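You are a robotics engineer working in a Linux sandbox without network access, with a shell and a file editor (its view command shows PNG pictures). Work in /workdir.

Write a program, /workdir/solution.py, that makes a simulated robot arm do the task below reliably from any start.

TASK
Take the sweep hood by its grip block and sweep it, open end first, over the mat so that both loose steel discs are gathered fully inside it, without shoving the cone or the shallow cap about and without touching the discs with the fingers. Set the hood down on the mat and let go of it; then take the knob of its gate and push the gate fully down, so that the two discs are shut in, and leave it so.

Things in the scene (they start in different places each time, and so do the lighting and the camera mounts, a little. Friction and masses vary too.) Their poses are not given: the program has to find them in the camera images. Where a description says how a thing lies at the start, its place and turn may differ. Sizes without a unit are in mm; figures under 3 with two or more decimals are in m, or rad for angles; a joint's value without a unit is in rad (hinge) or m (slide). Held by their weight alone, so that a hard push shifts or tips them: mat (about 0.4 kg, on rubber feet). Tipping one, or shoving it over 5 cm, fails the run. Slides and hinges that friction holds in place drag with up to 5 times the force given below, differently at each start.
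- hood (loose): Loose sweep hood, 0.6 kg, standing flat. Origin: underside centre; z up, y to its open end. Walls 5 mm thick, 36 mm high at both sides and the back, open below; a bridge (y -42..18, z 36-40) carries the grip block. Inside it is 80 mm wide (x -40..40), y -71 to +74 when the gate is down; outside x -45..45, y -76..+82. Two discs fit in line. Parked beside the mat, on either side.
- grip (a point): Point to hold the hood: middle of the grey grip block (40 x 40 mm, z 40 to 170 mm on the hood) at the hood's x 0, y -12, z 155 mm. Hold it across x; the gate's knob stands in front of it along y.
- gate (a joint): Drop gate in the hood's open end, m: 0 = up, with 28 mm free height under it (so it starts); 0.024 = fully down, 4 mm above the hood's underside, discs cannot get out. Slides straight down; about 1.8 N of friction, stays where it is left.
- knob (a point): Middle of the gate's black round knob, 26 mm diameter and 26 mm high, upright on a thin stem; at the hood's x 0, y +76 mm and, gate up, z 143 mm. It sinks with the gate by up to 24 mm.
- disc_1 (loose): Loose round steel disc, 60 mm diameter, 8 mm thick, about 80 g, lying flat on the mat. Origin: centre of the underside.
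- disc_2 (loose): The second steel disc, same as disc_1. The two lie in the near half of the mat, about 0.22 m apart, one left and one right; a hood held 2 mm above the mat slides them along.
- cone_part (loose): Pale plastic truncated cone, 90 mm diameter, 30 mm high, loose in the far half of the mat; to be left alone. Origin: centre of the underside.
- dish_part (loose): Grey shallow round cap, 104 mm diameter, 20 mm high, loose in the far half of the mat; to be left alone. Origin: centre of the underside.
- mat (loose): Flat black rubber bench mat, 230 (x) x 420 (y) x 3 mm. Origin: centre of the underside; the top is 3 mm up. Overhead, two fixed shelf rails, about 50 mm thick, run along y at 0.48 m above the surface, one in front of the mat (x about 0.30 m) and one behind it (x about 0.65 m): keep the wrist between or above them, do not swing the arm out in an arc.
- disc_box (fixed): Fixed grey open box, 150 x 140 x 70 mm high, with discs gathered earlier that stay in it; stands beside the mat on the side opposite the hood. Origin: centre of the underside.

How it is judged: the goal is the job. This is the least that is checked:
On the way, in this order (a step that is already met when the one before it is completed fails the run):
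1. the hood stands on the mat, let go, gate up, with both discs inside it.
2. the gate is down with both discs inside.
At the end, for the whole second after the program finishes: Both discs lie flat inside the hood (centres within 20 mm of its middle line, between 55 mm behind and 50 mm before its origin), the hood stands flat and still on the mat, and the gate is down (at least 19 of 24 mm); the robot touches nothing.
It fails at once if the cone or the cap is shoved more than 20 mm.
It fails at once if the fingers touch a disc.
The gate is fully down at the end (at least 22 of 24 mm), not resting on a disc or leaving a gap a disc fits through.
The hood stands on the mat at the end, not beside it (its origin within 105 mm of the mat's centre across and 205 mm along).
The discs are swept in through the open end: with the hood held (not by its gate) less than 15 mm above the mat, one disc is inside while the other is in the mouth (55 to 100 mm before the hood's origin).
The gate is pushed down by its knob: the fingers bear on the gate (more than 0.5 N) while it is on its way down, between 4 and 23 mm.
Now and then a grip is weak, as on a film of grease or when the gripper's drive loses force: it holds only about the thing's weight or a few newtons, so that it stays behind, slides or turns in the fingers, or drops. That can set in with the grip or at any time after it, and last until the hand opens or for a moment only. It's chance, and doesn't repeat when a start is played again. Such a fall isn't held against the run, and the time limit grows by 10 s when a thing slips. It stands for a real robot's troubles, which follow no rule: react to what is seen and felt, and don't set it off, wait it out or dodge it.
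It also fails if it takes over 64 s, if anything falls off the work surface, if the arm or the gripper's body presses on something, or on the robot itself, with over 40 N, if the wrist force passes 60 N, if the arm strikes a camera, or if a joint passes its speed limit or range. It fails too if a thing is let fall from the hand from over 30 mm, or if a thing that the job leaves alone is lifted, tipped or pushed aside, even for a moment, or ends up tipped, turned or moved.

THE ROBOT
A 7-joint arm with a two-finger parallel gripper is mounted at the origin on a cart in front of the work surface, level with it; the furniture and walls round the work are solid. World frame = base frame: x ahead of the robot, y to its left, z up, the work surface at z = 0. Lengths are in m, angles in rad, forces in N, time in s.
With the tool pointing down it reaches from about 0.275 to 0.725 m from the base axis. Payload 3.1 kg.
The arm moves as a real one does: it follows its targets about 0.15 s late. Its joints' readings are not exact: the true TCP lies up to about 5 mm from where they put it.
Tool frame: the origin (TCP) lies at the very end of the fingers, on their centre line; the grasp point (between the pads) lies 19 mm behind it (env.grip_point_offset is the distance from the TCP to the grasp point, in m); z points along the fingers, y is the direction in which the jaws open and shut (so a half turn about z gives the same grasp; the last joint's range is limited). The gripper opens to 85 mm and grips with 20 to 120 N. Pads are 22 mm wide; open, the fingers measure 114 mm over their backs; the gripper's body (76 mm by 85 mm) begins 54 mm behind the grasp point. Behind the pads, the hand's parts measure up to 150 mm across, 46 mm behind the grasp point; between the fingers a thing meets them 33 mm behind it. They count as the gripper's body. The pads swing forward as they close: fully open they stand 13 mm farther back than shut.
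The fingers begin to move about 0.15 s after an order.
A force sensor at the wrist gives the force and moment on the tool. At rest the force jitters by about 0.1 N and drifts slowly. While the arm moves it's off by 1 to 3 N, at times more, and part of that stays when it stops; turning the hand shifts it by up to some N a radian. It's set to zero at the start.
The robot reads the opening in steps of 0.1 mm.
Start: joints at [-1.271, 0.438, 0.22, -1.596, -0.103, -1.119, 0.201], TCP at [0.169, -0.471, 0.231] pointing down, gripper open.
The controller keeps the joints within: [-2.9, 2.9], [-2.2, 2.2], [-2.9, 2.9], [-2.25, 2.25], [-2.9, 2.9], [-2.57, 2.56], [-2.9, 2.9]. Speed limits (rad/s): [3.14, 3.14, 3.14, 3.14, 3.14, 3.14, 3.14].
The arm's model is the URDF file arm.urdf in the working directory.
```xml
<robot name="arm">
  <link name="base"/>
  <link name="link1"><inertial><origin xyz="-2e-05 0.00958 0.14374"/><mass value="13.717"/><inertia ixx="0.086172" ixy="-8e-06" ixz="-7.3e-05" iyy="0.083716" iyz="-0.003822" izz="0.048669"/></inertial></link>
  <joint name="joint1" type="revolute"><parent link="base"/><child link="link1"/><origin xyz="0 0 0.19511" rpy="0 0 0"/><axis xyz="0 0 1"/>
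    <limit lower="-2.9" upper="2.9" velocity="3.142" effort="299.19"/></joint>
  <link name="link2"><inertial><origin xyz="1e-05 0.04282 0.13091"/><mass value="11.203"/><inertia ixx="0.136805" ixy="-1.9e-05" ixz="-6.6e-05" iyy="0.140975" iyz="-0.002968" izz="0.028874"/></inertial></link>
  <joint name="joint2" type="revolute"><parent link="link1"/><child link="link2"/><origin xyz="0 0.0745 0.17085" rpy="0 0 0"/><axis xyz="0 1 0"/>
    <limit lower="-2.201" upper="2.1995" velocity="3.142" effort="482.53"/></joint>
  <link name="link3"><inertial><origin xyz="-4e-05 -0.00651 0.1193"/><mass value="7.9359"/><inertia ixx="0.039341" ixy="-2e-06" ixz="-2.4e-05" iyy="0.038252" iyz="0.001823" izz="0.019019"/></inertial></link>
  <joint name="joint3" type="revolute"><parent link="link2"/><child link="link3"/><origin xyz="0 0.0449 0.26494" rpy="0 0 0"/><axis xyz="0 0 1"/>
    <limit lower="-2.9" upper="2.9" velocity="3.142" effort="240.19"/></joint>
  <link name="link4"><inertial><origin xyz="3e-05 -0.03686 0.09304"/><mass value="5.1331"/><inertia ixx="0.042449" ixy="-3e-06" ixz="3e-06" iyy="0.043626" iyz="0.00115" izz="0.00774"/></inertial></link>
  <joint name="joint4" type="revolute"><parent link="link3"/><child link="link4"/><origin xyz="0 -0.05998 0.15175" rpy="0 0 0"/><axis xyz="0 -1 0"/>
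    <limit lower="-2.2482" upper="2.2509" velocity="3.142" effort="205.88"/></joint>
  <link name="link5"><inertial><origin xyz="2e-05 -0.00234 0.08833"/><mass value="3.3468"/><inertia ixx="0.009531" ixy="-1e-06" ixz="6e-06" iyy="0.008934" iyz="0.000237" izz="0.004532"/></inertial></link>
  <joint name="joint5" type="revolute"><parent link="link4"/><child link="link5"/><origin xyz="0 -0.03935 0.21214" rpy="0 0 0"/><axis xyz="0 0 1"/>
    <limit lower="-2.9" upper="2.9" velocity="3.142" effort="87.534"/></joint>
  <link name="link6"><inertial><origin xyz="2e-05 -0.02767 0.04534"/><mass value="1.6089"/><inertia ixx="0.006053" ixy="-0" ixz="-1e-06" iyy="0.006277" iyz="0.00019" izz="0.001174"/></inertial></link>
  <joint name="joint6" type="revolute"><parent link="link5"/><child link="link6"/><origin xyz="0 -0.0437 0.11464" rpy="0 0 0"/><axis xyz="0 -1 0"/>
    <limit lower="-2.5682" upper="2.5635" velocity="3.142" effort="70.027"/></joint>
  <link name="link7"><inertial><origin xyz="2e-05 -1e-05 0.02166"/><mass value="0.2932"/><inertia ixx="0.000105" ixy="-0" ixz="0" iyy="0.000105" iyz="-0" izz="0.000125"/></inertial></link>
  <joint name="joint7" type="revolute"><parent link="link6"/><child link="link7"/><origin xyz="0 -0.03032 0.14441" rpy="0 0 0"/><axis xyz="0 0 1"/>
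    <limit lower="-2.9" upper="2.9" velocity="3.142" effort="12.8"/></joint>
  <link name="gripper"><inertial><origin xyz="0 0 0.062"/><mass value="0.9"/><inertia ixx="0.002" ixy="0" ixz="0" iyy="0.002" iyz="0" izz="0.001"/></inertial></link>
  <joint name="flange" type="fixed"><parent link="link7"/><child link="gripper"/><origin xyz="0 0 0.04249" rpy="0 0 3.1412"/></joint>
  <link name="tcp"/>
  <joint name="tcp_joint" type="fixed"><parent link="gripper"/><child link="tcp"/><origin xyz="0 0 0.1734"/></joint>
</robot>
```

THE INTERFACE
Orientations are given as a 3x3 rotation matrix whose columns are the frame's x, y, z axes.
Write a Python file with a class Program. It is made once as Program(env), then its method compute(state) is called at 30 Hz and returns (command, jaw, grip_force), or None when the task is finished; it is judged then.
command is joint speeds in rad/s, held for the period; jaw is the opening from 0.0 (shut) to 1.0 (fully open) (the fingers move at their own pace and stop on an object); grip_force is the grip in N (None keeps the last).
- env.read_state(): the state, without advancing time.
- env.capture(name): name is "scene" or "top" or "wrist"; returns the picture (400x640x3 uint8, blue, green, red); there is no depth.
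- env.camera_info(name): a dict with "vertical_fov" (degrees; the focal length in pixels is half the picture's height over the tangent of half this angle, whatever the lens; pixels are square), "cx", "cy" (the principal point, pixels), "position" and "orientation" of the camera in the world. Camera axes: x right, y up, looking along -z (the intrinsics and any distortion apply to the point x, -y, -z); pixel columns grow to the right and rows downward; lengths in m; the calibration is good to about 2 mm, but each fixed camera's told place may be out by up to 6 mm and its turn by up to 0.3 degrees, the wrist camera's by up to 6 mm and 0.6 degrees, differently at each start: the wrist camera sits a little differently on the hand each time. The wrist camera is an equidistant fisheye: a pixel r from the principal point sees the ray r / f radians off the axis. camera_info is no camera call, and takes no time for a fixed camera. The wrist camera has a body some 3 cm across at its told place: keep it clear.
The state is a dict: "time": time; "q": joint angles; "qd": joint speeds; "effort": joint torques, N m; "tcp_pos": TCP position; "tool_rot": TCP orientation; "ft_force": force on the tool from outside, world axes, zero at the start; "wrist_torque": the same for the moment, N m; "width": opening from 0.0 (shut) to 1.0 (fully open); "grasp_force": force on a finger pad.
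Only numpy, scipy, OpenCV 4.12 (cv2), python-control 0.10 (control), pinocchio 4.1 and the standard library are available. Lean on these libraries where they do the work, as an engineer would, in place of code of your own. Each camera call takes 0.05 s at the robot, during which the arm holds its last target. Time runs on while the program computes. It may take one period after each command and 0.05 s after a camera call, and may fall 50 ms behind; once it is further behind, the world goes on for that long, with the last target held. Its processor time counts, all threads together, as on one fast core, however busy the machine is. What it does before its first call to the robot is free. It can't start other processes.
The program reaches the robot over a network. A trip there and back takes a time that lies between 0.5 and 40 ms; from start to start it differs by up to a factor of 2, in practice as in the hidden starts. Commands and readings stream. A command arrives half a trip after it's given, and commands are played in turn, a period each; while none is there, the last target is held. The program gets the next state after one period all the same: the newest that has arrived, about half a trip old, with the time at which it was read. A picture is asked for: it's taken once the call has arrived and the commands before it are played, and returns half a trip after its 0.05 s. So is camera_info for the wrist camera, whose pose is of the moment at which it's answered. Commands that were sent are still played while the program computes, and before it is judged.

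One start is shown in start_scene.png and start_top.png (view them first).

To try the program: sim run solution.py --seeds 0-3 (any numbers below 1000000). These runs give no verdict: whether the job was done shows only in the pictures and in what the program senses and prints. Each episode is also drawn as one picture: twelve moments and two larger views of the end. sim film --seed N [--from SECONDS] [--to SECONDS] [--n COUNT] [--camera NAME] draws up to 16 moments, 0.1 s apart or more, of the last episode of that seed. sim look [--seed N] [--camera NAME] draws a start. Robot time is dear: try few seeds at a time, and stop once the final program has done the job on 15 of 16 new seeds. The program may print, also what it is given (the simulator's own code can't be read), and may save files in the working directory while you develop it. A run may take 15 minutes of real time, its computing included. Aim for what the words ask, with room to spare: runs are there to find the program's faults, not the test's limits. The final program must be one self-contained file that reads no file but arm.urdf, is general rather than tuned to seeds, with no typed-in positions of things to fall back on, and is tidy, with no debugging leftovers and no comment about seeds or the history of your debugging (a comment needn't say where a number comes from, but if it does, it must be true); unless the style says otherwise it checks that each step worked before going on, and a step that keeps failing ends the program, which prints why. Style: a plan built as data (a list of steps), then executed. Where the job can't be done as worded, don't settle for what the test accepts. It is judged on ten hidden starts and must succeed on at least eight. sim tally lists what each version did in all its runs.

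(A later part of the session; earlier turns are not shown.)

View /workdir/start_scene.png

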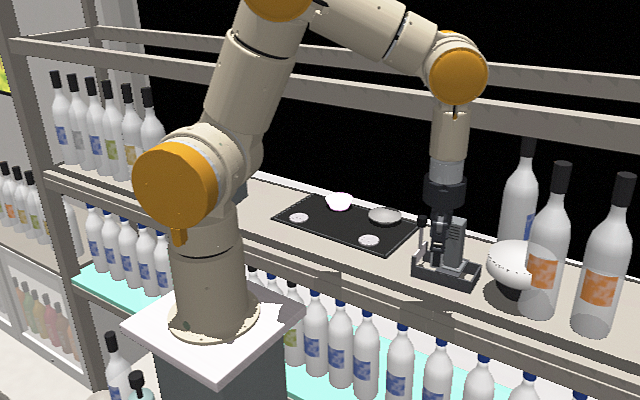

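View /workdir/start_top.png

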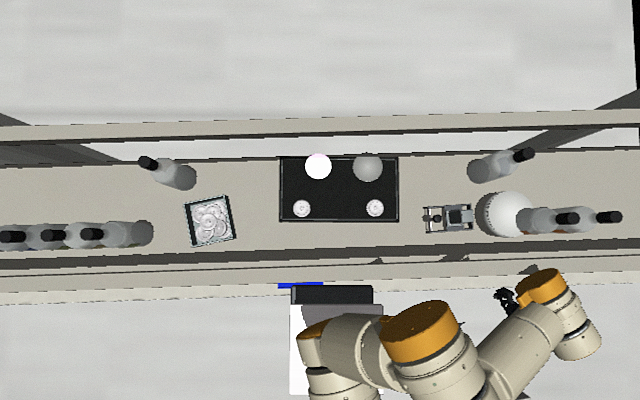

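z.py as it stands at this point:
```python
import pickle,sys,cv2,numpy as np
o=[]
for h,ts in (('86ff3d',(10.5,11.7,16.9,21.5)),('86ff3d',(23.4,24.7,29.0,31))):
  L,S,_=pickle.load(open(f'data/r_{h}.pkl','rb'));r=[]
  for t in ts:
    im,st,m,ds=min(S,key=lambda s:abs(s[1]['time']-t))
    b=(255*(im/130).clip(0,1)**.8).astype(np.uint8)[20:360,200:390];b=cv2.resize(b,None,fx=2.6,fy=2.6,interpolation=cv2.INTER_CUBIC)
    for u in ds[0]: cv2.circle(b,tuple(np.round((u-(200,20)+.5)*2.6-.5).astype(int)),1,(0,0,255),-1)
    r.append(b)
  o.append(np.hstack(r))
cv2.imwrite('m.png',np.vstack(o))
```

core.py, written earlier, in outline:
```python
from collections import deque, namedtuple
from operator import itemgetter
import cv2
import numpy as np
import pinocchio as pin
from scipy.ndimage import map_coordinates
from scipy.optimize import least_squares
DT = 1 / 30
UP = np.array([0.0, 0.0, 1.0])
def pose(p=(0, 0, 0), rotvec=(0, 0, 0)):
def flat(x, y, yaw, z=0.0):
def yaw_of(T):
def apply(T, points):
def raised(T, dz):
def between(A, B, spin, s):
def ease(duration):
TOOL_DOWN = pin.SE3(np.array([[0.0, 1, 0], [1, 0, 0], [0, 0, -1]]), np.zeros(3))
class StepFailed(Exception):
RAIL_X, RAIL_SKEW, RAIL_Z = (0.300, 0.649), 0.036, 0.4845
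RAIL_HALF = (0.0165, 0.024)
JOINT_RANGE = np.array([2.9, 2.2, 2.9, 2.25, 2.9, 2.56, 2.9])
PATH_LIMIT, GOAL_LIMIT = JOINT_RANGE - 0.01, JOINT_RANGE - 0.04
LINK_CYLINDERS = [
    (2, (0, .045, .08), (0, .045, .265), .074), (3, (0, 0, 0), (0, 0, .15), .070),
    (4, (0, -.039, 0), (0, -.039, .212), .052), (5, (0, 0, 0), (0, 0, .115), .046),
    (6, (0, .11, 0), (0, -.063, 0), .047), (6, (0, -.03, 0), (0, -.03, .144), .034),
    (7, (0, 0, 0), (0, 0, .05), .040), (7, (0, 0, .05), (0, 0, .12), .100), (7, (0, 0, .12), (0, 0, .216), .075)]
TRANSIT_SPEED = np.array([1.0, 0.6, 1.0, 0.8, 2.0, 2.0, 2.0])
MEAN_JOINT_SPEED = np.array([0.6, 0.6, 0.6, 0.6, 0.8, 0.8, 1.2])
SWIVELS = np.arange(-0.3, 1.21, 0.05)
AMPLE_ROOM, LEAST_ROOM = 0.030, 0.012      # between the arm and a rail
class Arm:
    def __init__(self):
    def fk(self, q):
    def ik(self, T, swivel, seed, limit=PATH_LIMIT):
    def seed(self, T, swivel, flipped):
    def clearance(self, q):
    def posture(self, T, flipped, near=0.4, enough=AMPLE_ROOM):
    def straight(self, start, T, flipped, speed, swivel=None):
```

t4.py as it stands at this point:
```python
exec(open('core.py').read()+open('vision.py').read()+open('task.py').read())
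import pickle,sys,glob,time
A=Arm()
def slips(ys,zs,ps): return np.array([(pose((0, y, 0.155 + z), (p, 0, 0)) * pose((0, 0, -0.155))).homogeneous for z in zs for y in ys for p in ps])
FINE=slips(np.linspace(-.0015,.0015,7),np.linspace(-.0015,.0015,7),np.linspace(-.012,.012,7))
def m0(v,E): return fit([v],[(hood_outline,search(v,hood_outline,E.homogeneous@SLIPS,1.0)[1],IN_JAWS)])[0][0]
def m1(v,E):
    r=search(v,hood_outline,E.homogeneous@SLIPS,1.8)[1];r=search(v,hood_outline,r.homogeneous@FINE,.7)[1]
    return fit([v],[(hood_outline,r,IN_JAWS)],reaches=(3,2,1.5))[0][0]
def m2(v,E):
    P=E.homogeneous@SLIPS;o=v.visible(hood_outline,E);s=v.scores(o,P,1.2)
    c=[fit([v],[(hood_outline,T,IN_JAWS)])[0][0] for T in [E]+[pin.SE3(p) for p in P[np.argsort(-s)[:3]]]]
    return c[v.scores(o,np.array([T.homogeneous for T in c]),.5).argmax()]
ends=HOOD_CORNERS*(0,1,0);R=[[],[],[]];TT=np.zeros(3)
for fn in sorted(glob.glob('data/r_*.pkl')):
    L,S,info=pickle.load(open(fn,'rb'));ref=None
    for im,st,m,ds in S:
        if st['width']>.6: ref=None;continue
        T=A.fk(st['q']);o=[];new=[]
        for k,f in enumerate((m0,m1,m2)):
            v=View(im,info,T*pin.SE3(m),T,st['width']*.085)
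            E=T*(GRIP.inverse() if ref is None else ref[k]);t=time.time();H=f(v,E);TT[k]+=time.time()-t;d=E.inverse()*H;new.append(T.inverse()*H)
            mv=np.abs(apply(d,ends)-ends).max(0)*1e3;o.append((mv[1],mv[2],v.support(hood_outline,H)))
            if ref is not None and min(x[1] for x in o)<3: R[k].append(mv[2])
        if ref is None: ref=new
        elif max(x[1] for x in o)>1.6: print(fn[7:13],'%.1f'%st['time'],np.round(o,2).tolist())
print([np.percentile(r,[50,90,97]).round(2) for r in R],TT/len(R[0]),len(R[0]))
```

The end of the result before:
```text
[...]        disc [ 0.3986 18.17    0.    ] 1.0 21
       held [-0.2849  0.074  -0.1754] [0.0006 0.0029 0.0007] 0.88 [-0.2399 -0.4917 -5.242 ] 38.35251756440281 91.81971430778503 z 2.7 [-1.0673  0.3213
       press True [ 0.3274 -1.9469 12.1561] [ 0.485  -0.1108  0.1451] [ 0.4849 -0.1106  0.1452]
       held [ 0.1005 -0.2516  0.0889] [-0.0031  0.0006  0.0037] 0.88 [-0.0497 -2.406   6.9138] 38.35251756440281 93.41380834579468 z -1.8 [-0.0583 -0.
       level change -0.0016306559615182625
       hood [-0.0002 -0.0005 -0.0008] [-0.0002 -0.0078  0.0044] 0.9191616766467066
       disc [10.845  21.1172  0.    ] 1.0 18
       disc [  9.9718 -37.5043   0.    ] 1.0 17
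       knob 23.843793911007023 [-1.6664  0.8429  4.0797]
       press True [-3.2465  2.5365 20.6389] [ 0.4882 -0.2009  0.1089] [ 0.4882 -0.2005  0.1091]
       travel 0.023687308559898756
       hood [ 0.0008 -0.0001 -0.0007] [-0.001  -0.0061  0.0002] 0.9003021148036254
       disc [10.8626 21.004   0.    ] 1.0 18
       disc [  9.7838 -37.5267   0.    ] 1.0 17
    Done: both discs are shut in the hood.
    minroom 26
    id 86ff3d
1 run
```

```bash
cd /workdir; python3 -c "
import pickle,numpy as np;np.set_printoptions(precision=3,suppress=True);L,S,_=pickle.load(open('data/r_86ff3d.pkl','rb'));print([round(s[1]['time'],1) for s in S])
for st,q,j in L:
  if 11.6<st['time']<13.3: print('%.2f'%st['time'],st['tcp_pos']*1000,st['ft_force'],st['wrist_torque'],'%.2f %.1f'%(st['width']*85,st['grasp_force']))"; sed -i "s/for h,ts in .*/for h,ts in (('86ff3d',(10.4,11.7,13.3,25.2)),('86ff3d',(28.5,31,32.5,41))):/" z.py; python3 z.py
```

View /workdir/m.png

```text
[4.8, 6.5, 8.2, 10.4, 11.7, 11.8, 13.3, 13.5, 17.9, 20.5, 21.7, 22.4, 25.3, 27.8, 30.4, 31.6, 32.6, 33.5, 35.4, 37.2, 38.3, 40.9, 43.3, 44.1, 45.8, 47.9, 49.0, 57.2, 58.3]
11.62 [450.887 371.347 155.765] [-1.464  3.455 -3.954] [-0.079 -0.151  0.106] 38.58 91.0
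11.95 [451.156 371.727 155.61 ] [-1.789  3.54  -4.819] [-0.09  -0.103  0.102] 38.58 91.0
11.98 [451.085 371.747 155.534] [-2.54   3.34  -4.935] [-0.137 -0.058  0.106] 38.58 91.0
12.02 [450.94  371.795 155.459] [-2.651  3.428 -5.039] [-0.119  0.001  0.104] 38.58 91.0
12.05 [450.946 371.856 155.478] [-2.871  3.457 -5.078] [-0.12  -0.007  0.109] 38.58 91.0
12.08 [451.109 371.923 155.551] [-2.746  3.211 -5.165] [-0.137 -0.018  0.103] 38.58 91.0
12.12 [451.306 372.03  155.565] [-2.686  3.17  -5.018] [-0.145 -0.057  0.099] 38.58 91.0
12.15 [451.365 372.195 155.438] [-2.015  3.695 -4.655] [-0.093 -0.151  0.091] 38.58 91.0
12.18 [450.984 372.184 155.055] [-2.449  4.364 -4.284] [ 0.008 -0.09   0.1  ] 38.58 91.0
12.22 [450.312 371.531 154.243] [-2.814  5.395 -4.754] [ 0.129 -0.009  0.11 ] 38.58 91.0
12.25 [449.656 369.755 152.892] [-2.613  6.134 -4.699] [ 0.19  -0.014  0.109] 38.58 91.0
12.28 [449.166 366.581 151.373] [-2.498  5.615 -6.539] [0.14  0.077 0.099] 38.58 91.0
12.32 [449.14  362.351 150.4  ] [-2.299  4.754 -7.411] [-0.11   0.009  0.115] 38.58 91.0
12.35 [449.393 357.971 150.321] [-2.955  4.441 -5.616] [-0.163 -0.03   0.108] 38.58 91.0
12.38 [449.778 353.608 150.793] [-2.506  5.638 -4.421] [-0.034 -0.019  0.114] 38.58 91.0
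12.42 [450.201 348.885 151.343] [-2.756  5.687 -4.915] [ 0.007 -0.062  0.09 ] 38.58 91.0
12.45 [450.571 343.558 151.785] [-2.141  4.601 -4.939] [ 0.046 -0.013  0.096] 38.58 91.0
12.48 [450.938 337.537 152.12 ] [-1.736  4.642 -5.201] [-0.    -0.028  0.128] 38.58 91.0
12.52 [451.284 330.957 152.385] [-1.631  3.406 -5.047] [-0.045 -0.036  0.099] 38.58 91.0
12.55 [451.572 324.032 152.598] [-2.196  3.924 -5.177] [-0.101 -0.05   0.115] 38.58 91.0
12.58 [451.791 316.901 152.784] [-1.947  3.432 -5.956] [-0.107 -0.025  0.096] 38.58 91.0
12.62 [451.992 309.665 152.978] [-2.45   3.862 -5.306] [-0.131 -0.038  0.091] 38.58 91.0
12.65 [452.209 302.393 153.183] [-2.448  4.063 -5.255] [-0.148 -0.024  0.092] 38.58 91.0
12.68 [452.439 295.186 153.387] [-1.831  4.013 -6.139] [-0.172 -0.028  0.093] 38.58 91.0
12.72 [452.66  288.157 153.582] [-0.894  3.732 -5.658] [-0.196 -0.018  0.097] 38.58 91.0
12.75 [452.86  281.436 153.768] [-2.111  2.666 -5.435] [-0.23  -0.025  0.082] 38.58 91.0
12.78 [453.034 275.121 153.944] [-1.47   3.077 -4.949] [-0.248 -0.023  0.093] 38.58 91.0
12.82 [453.182 269.296 154.103] [-2.319  2.296 -4.933] [-0.241 -0.016  0.078] 38.58 91.0
12.85 [453.307 264.029 154.242] [-0.877  2.633 -4.589] [-0.266 -0.008  0.099] 38.58 91.0
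12.88 [453.411 259.38  154.362] [-1.799  2.862 -4.438] [-0.288 -0.008  0.103] 38.58 91.0
12.92 [453.471 255.462 154.484] [-2.528  2.594 -5.209] [-0.275 -0.009  0.09 ] 38.58 90.9
12.95 [453.511 252.352 154.648] [-2.058  2.644 -5.107] [-0.289 -0.024  0.066] 38.58 90.8
12.98 [453.554 250.009 154.856] [-2.223  3.268 -5.019] [-0.287 -0.014  0.066] 38.46 90.7
13.02 [453.604 248.354 155.071] [-2.06   3.244 -5.051] [-0.276 -0.012  0.083] 38.46 90.7
13.05 [453.642 247.281 155.252] [-2.147  3.347 -4.529] [-0.28  -0.036  0.079] 38.46 90.8
13.08 [453.651 246.68  155.394] [-2.1    3.276 -4.777] [-0.262 -0.03   0.073] 38.46 90.8
13.12 [453.617 246.445 155.5  ] [-1.805  3.52  -4.923] [-0.251 -0.025  0.072] 38.46 90.8
13.15 [453.552 246.461 155.576] [-1.958  3.908 -4.791] [-0.159 -0.014  0.076] 38.46 90.8
13.18 [453.477 246.605 155.631] [-2.191  3.994 -4.761] [-0.16  -0.03   0.071] 38.46 90.8
13.22 [453.377 246.721 155.662] [-1.939  4.211 -4.68 ] [-0.14  -0.008  0.077] 38.46 90.8
13.25 [453.289 246.769 155.673] [-2.054  4.147 -4.651] [-0.142 -0.017  0.079] 38.46 90.8
```

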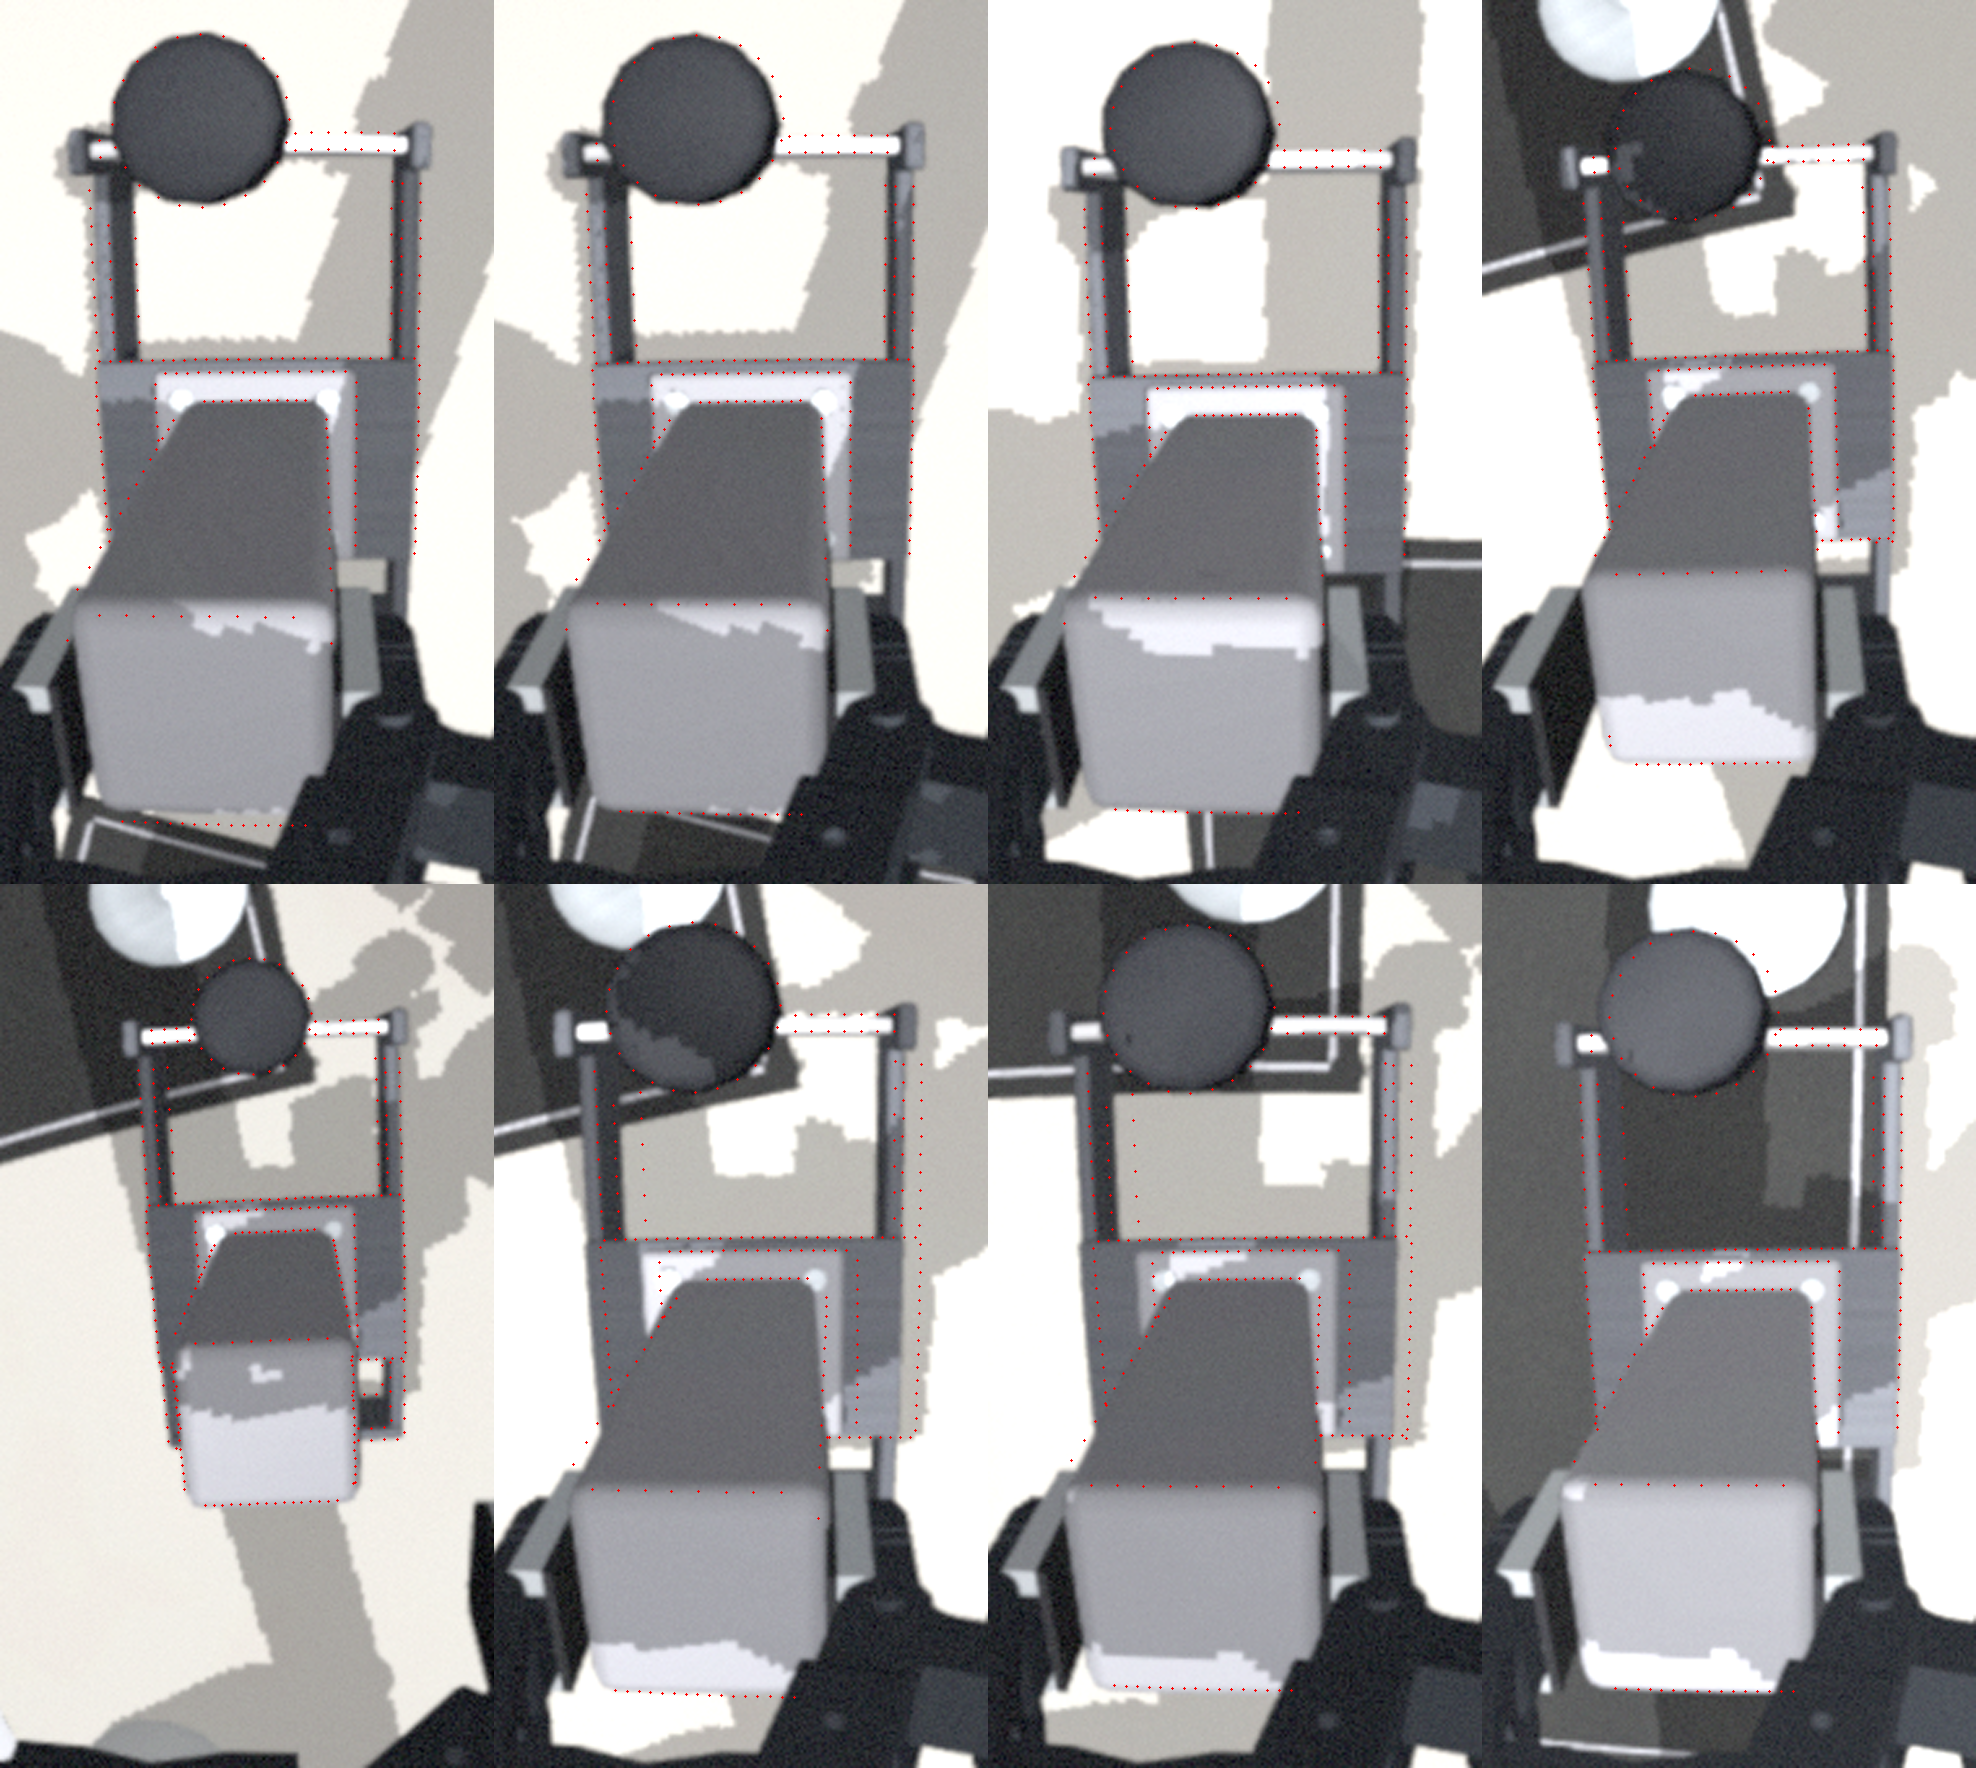

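```bash
cd /workdir; cat > t4.py <<'E'
exec(open('core.py').read()+open('vision.py').read()+open('task.py').read())
import pickle,sys,glob,time
A=Arm()
pads=pose((0,-.012,.155))
SIDE=np.array([(pads*pose((x,0,0),(0,r,a))*pads.inverse()).homogeneous for x in np.linspace(-.002,.002,5) for r in np.linspace(-.03,.03,9) for a in np.linspace(-.02,.02,3)])
def F(v,T,r=(4,2.5,1.5)):return fit([v],[(hood_outline,T,IN_JAWS)],reaches=r)[0][0]
def S_(v,T,G,b):return search(v,hood_outline,T.homogeneous@G,b)[1]
def m0(v,E): return F(v,S_(v,S_(v,E,COARSE_SLIPS,1.8),FINE_SLIPS,.7),(3,2,1.5))
def m1(v,E): return F(v,S_(v,S_(v,S_(v,E,COARSE_SLIPS,1.8),SIDE,1.),FINE_SLIPS,.7),(3,2,1.5))
def m2(v,E):
    E2=S_(v,E,SIDE,1.);c=[F(v,E2),F(v,S_(v,E2,FINE_SLIPS,.7),(3,2,1.5)),m1(v,E)]
    return max(c,key=lambda T:v.support(hood_outline,T))
def m3(v,E):
    E2=S_(v,E,SIDE,1.);c=[F(v,E2,(5,2.5,1.5)),F(v,S_(v,S_(v,E2,COARSE_SLIPS,1.),SIDE,1.))]
    return max(c,key=lambda T:v.support(hood_outline,T))
MS=(m0,m1,m2,m3)
ends=HOOD_CORNERS*(0,1,0);R=[[] for _ in MS];SU=[[] for _ in MS];TT=np.zeros(len(MS))
for fn in sorted(glob.glob('data/r_*.pkl')):
    L,S,info=pickle.load(open(fn,'rb'));ref=None
    for im,st,m,ds in S:
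        if st['width']>.6: ref=None;continue
        T=A.fk(st['q']);o=[];new=[]
        for k,f in enumerate(MS):
            v=View(im,info,T*pin.SE3(m),T,st['width']*.085)
            E=T*(GRIP.inverse() if ref is None else ref[k]);t=time.time();H=f(v,E);TT[k]+=time.time()-t;d=E.inverse()*H;new.append(T.inverse()*H)
            mv=np.abs(apply(d,ends)-ends).max(0)*1e3;o.append((mv[2],v.support(hood_outline,H)));SU[k].append(o[-1][1])
            if ref is not None and min(x[0] for x in o)<3: R[k].append(mv[2])
        if (ref is not None and max(x[0] for x in o)>1.8) or np.ptp([x[1] for x in o])>.04: print(fn[7:13],'*' if ref is None else ' ','%.1f'%st['time'],np.round(o,2).tolist())
        if ref is None: ref=new
print([np.percentile(r,[50,90,97]).round(2) for r in R],TT/len(SU[0]),np.min(SU,1))
E
OMP_NUM_THREADS=1 python3 t4.py
cat > t7.py <<'E'
from core import *
import pickle,glob
A=Arm()
for fn in sorted(glob.glob('data/r_*.pkl')):
    L,S,info=pickle.load(open(fn,'rb'));P=np.array([A.fk(q).translation for _,q,_ in L]);Z=np.array([s['tcp_pos'][2] for s,_,_ in L]);o=[];run=[]
    for i in range(1,len(L)):
        if L[i][2]==0 and abs(P[i,1]-P[i-1,1])>2e-4 and abs(P[i,2]-P[i-1,2])<5e-5: run.append(i)
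        elif run:
            if abs(P[run[0],1]-P[run[-1],1])>.08:e=(Z[run]-P[run,2])*1e3;o.append('z%.0f dy%3.0f: %4.1f..%3.1f'%(P[run[0],2]*1e3,abs(P[run[0],1]-P[run[-1],1])*1e3,e.min(),e.max()))
            run=[]
    print(fn[7:13],' | '.join(o))
E
python3 t7.py
```

```text
2a25c0 * 10.8 [[2.57, 0.82], [2.48, 0.87], [2.48, 0.87], [2.29, 0.87]]
2a25c0   14.3 [[0.22, 0.82], [0.62, 0.88], [0.59, 0.89], [0.8, 0.89]]
32c93e   16.2 [[0.57, 0.83], [0.28, 0.88], [0.37, 0.86], [0.36, 0.86]]
32c93e   24.7 [[0.09, 0.9], [0.49, 0.86], [0.15, 0.9], [0.18, 0.9]]
32c93e   26.1 [[5.55, 0.88], [5.56, 0.9], [5.53, 0.91], [5.5, 0.9]]
32c93e   26.1 [[5.53, 0.91], [5.53, 0.91], [5.54, 0.91], [5.64, 0.88]]
32c93e   41.6 [[0.63, 0.85], [0.61, 0.86], [0.6, 0.86], [0.52, 0.9]]
749adf   19.9 [[0.18, 0.85], [0.18, 0.84], [0.62, 0.88], [0.64, 0.89]]
86ff3d   11.7 [[3.31, 0.92], [0.48, 0.92], [0.47, 0.92], [0.47, 0.92]]
86ff3d   11.8 [[3.29, 0.91], [0.45, 0.91], [0.43, 0.91], [0.53, 0.91]]
86ff3d   13.3 [[7.02, 0.91], [4.25, 0.9], [4.22, 0.9], [4.22, 0.91]]
86ff3d   13.5 [[7.03, 0.9], [4.26, 0.9], [4.21, 0.9], [4.22, 0.9]]
86ff3d   25.3 [[19.53, 0.9], [19.23, 0.91], [19.23, 0.9], [7.39, 0.63]]
86ff3d * 30.4 [[1.66, 0.6], [0.82, 0.9], [0.82, 0.9], [0.83, 0.9]]
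86ff3d   31.6 [[0.5, 0.56], [0.38, 0.91], [0.4, 0.91], [0.37, 0.92]]
86ff3d   32.6 [[1.58, 0.6], [1.29, 0.89], [1.33, 0.89], [1.31, 0.89]]
86ff3d   33.5 [[1.56, 0.57], [1.3, 0.9], [1.3, 0.9], [1.21, 0.91]]
86ff3d   35.4 [[1.76, 0.59], [1.21, 0.86], [1.2, 0.86], [1.27, 0.86]]
86ff3d   37.2 [[1.8, 0.59], [1.24, 0.84], [1.16, 0.84], [1.17, 0.84]]
86ff3d   38.3 [[1.65, 0.6], [1.48, 0.88], [1.48, 0.88], [1.48, 0.88]]
86ff3d   40.9 [[3.9, 0.89], [4.38, 0.89], [4.38, 0.89], [4.39, 0.89]]
86ff3d   43.3 [[3.84, 0.92], [4.33, 0.92], [4.33, 0.92], [4.36, 0.92]]
86ff3d   44.1 [[4.02, 0.88], [4.51, 0.88], [4.51, 0.88], [4.53, 0.88]]
86ff3d   45.8 [[4.03, 0.88], [4.54, 0.88], [4.51, 0.88], [4.55, 0.88]]
943dfa   16.4 [[0.76, 0.87], [1.22, 0.82], [1.26, 0.82], [1.72, 0.82]]
943dfa   19.2 [[0.26, 0.87], [0.4, 0.81], [0.16, 0.85], [0.34, 0.87]]
943dfa   20.8 [[0.54, 0.87], [0.63, 0.84], [0.73, 0.88], [0.54, 0.87]]
a0654f   13.8 [[0.31, 0.87], [0.36, 0.92], [0.3, 0.88], [0.28, 0.92]]
a0654f   24.4 [[0.5, 0.85], [0.48, 0.9], [0.45, 0.9], [0.41, 0.9]]
a5a0ff   24.9 [[0.58, 0.85], [0.58, 0.85], [0.6, 0.88], [0.6, 0.89]]
abadf0   21.1 [[5.12, 0.91], [5.19, 0.9], [4.95, 0.9], [5.09, 0.9]]
dded3d   11.4 [[14.11, 0.89], [13.75, 0.91], [13.76, 0.92], [13.8, 0.94]]
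dded3d   11.5 [[14.13, 0.89], [13.85, 0.94], [13.86, 0.94], [13.84, 0.95]]
dded3d   19.0 [[0.89, 0.9], [0.49, 0.9], [0.08, 0.94], [0.15, 0.94]]
dded3d   29.5 [[1.32, 0.82], [1.14, 0.82], [0.78, 0.86], [1.2, 0.83]]
f66568   24.0 [[6.46, 0.89], [6.07, 0.89], [5.84, 0.89], [5.74, 0.89]]
[array([0.61, 1.26, 1.57]), array([0.62, 1.22, 1.44]), array([0.58, 1.14, 1.3 ]), array([0.55, 1.22, 1.44])] [0.05705603 0.06517214 0.12295093 0.07219924] [0.56470588 0.776      0.776      0.62977099]
2a25c0 z153 dy 91: -0.7..0.9 | z146 dy113: -1.8..0.3 | z147 dy217: -2.4..2.1
32c93e z153 dy166: -1.4..1.2 | z146 dy115: -1.9..0.9 | z149 dy215: -3.0..1.7
361052 z153 dy116: -1.8..1.0 | z146 dy115: -1.7..0.3 | z146 dy273: -2.5..1.8
3831a3 z153 dy 91:  0.2..0.6 | z146 dy115: -1.5..0.1 | z146 dy241: -2.5..1.8
4fa947 z146 dy114: -1.7..0.3 | z145 dy247: -2.5..1.8
5c8fef z154 dy106: -3.1..-0.5 | z147 dy117: -1.3..0.2 | z145 dy229: -3.0..1.4
749adf z153 dy175: -1.7..1.1 | z146 dy115: -1.5..0.1 | z146 dy235: -2.5..1.8
86ff3d z151 dy116: -2.1..0.1 | z149 dy177: -1.9..0.6 | z150 dy107: -0.3..0.0
943dfa z153 dy142: -0.1..0.8 | z146 dy115: -1.6..0.1 | z146 dy244: -2.5..1.8
a0654f z146 dy114: -1.6..0.1 | z146 dy247: -2.6..2.0
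a5a0ff z153 dy132: -1.5..1.3 | z146 dy114: -1.5..0.2 | z145 dy241: -2.6..1.5
abadf0 z154 dy 84:  0.7..1.7 | z147 dy117: -2.5..0.2 | z145 dy142: -2.9..0.3 | z147 dy143: -0.4..1.9
b199a7 z153 dy114: -2.1..1.2 | z146 dy114: -1.5..0.6 | z145 dy238: -2.1..1.6
c8882d z154 dy 84: -3.2..-0.5 | z147 dy116: -1.9..0.2 | z146 dy226: -2.8..1.9
dded3d z154 dy136: -0.8..1.6 | z147 dy115: -3.0..0.1 | z145 dy256: -0.1..1.6
f66568 z147 dy116: -1.6..0.0 | z150 dy230: -0.3..1.6
```

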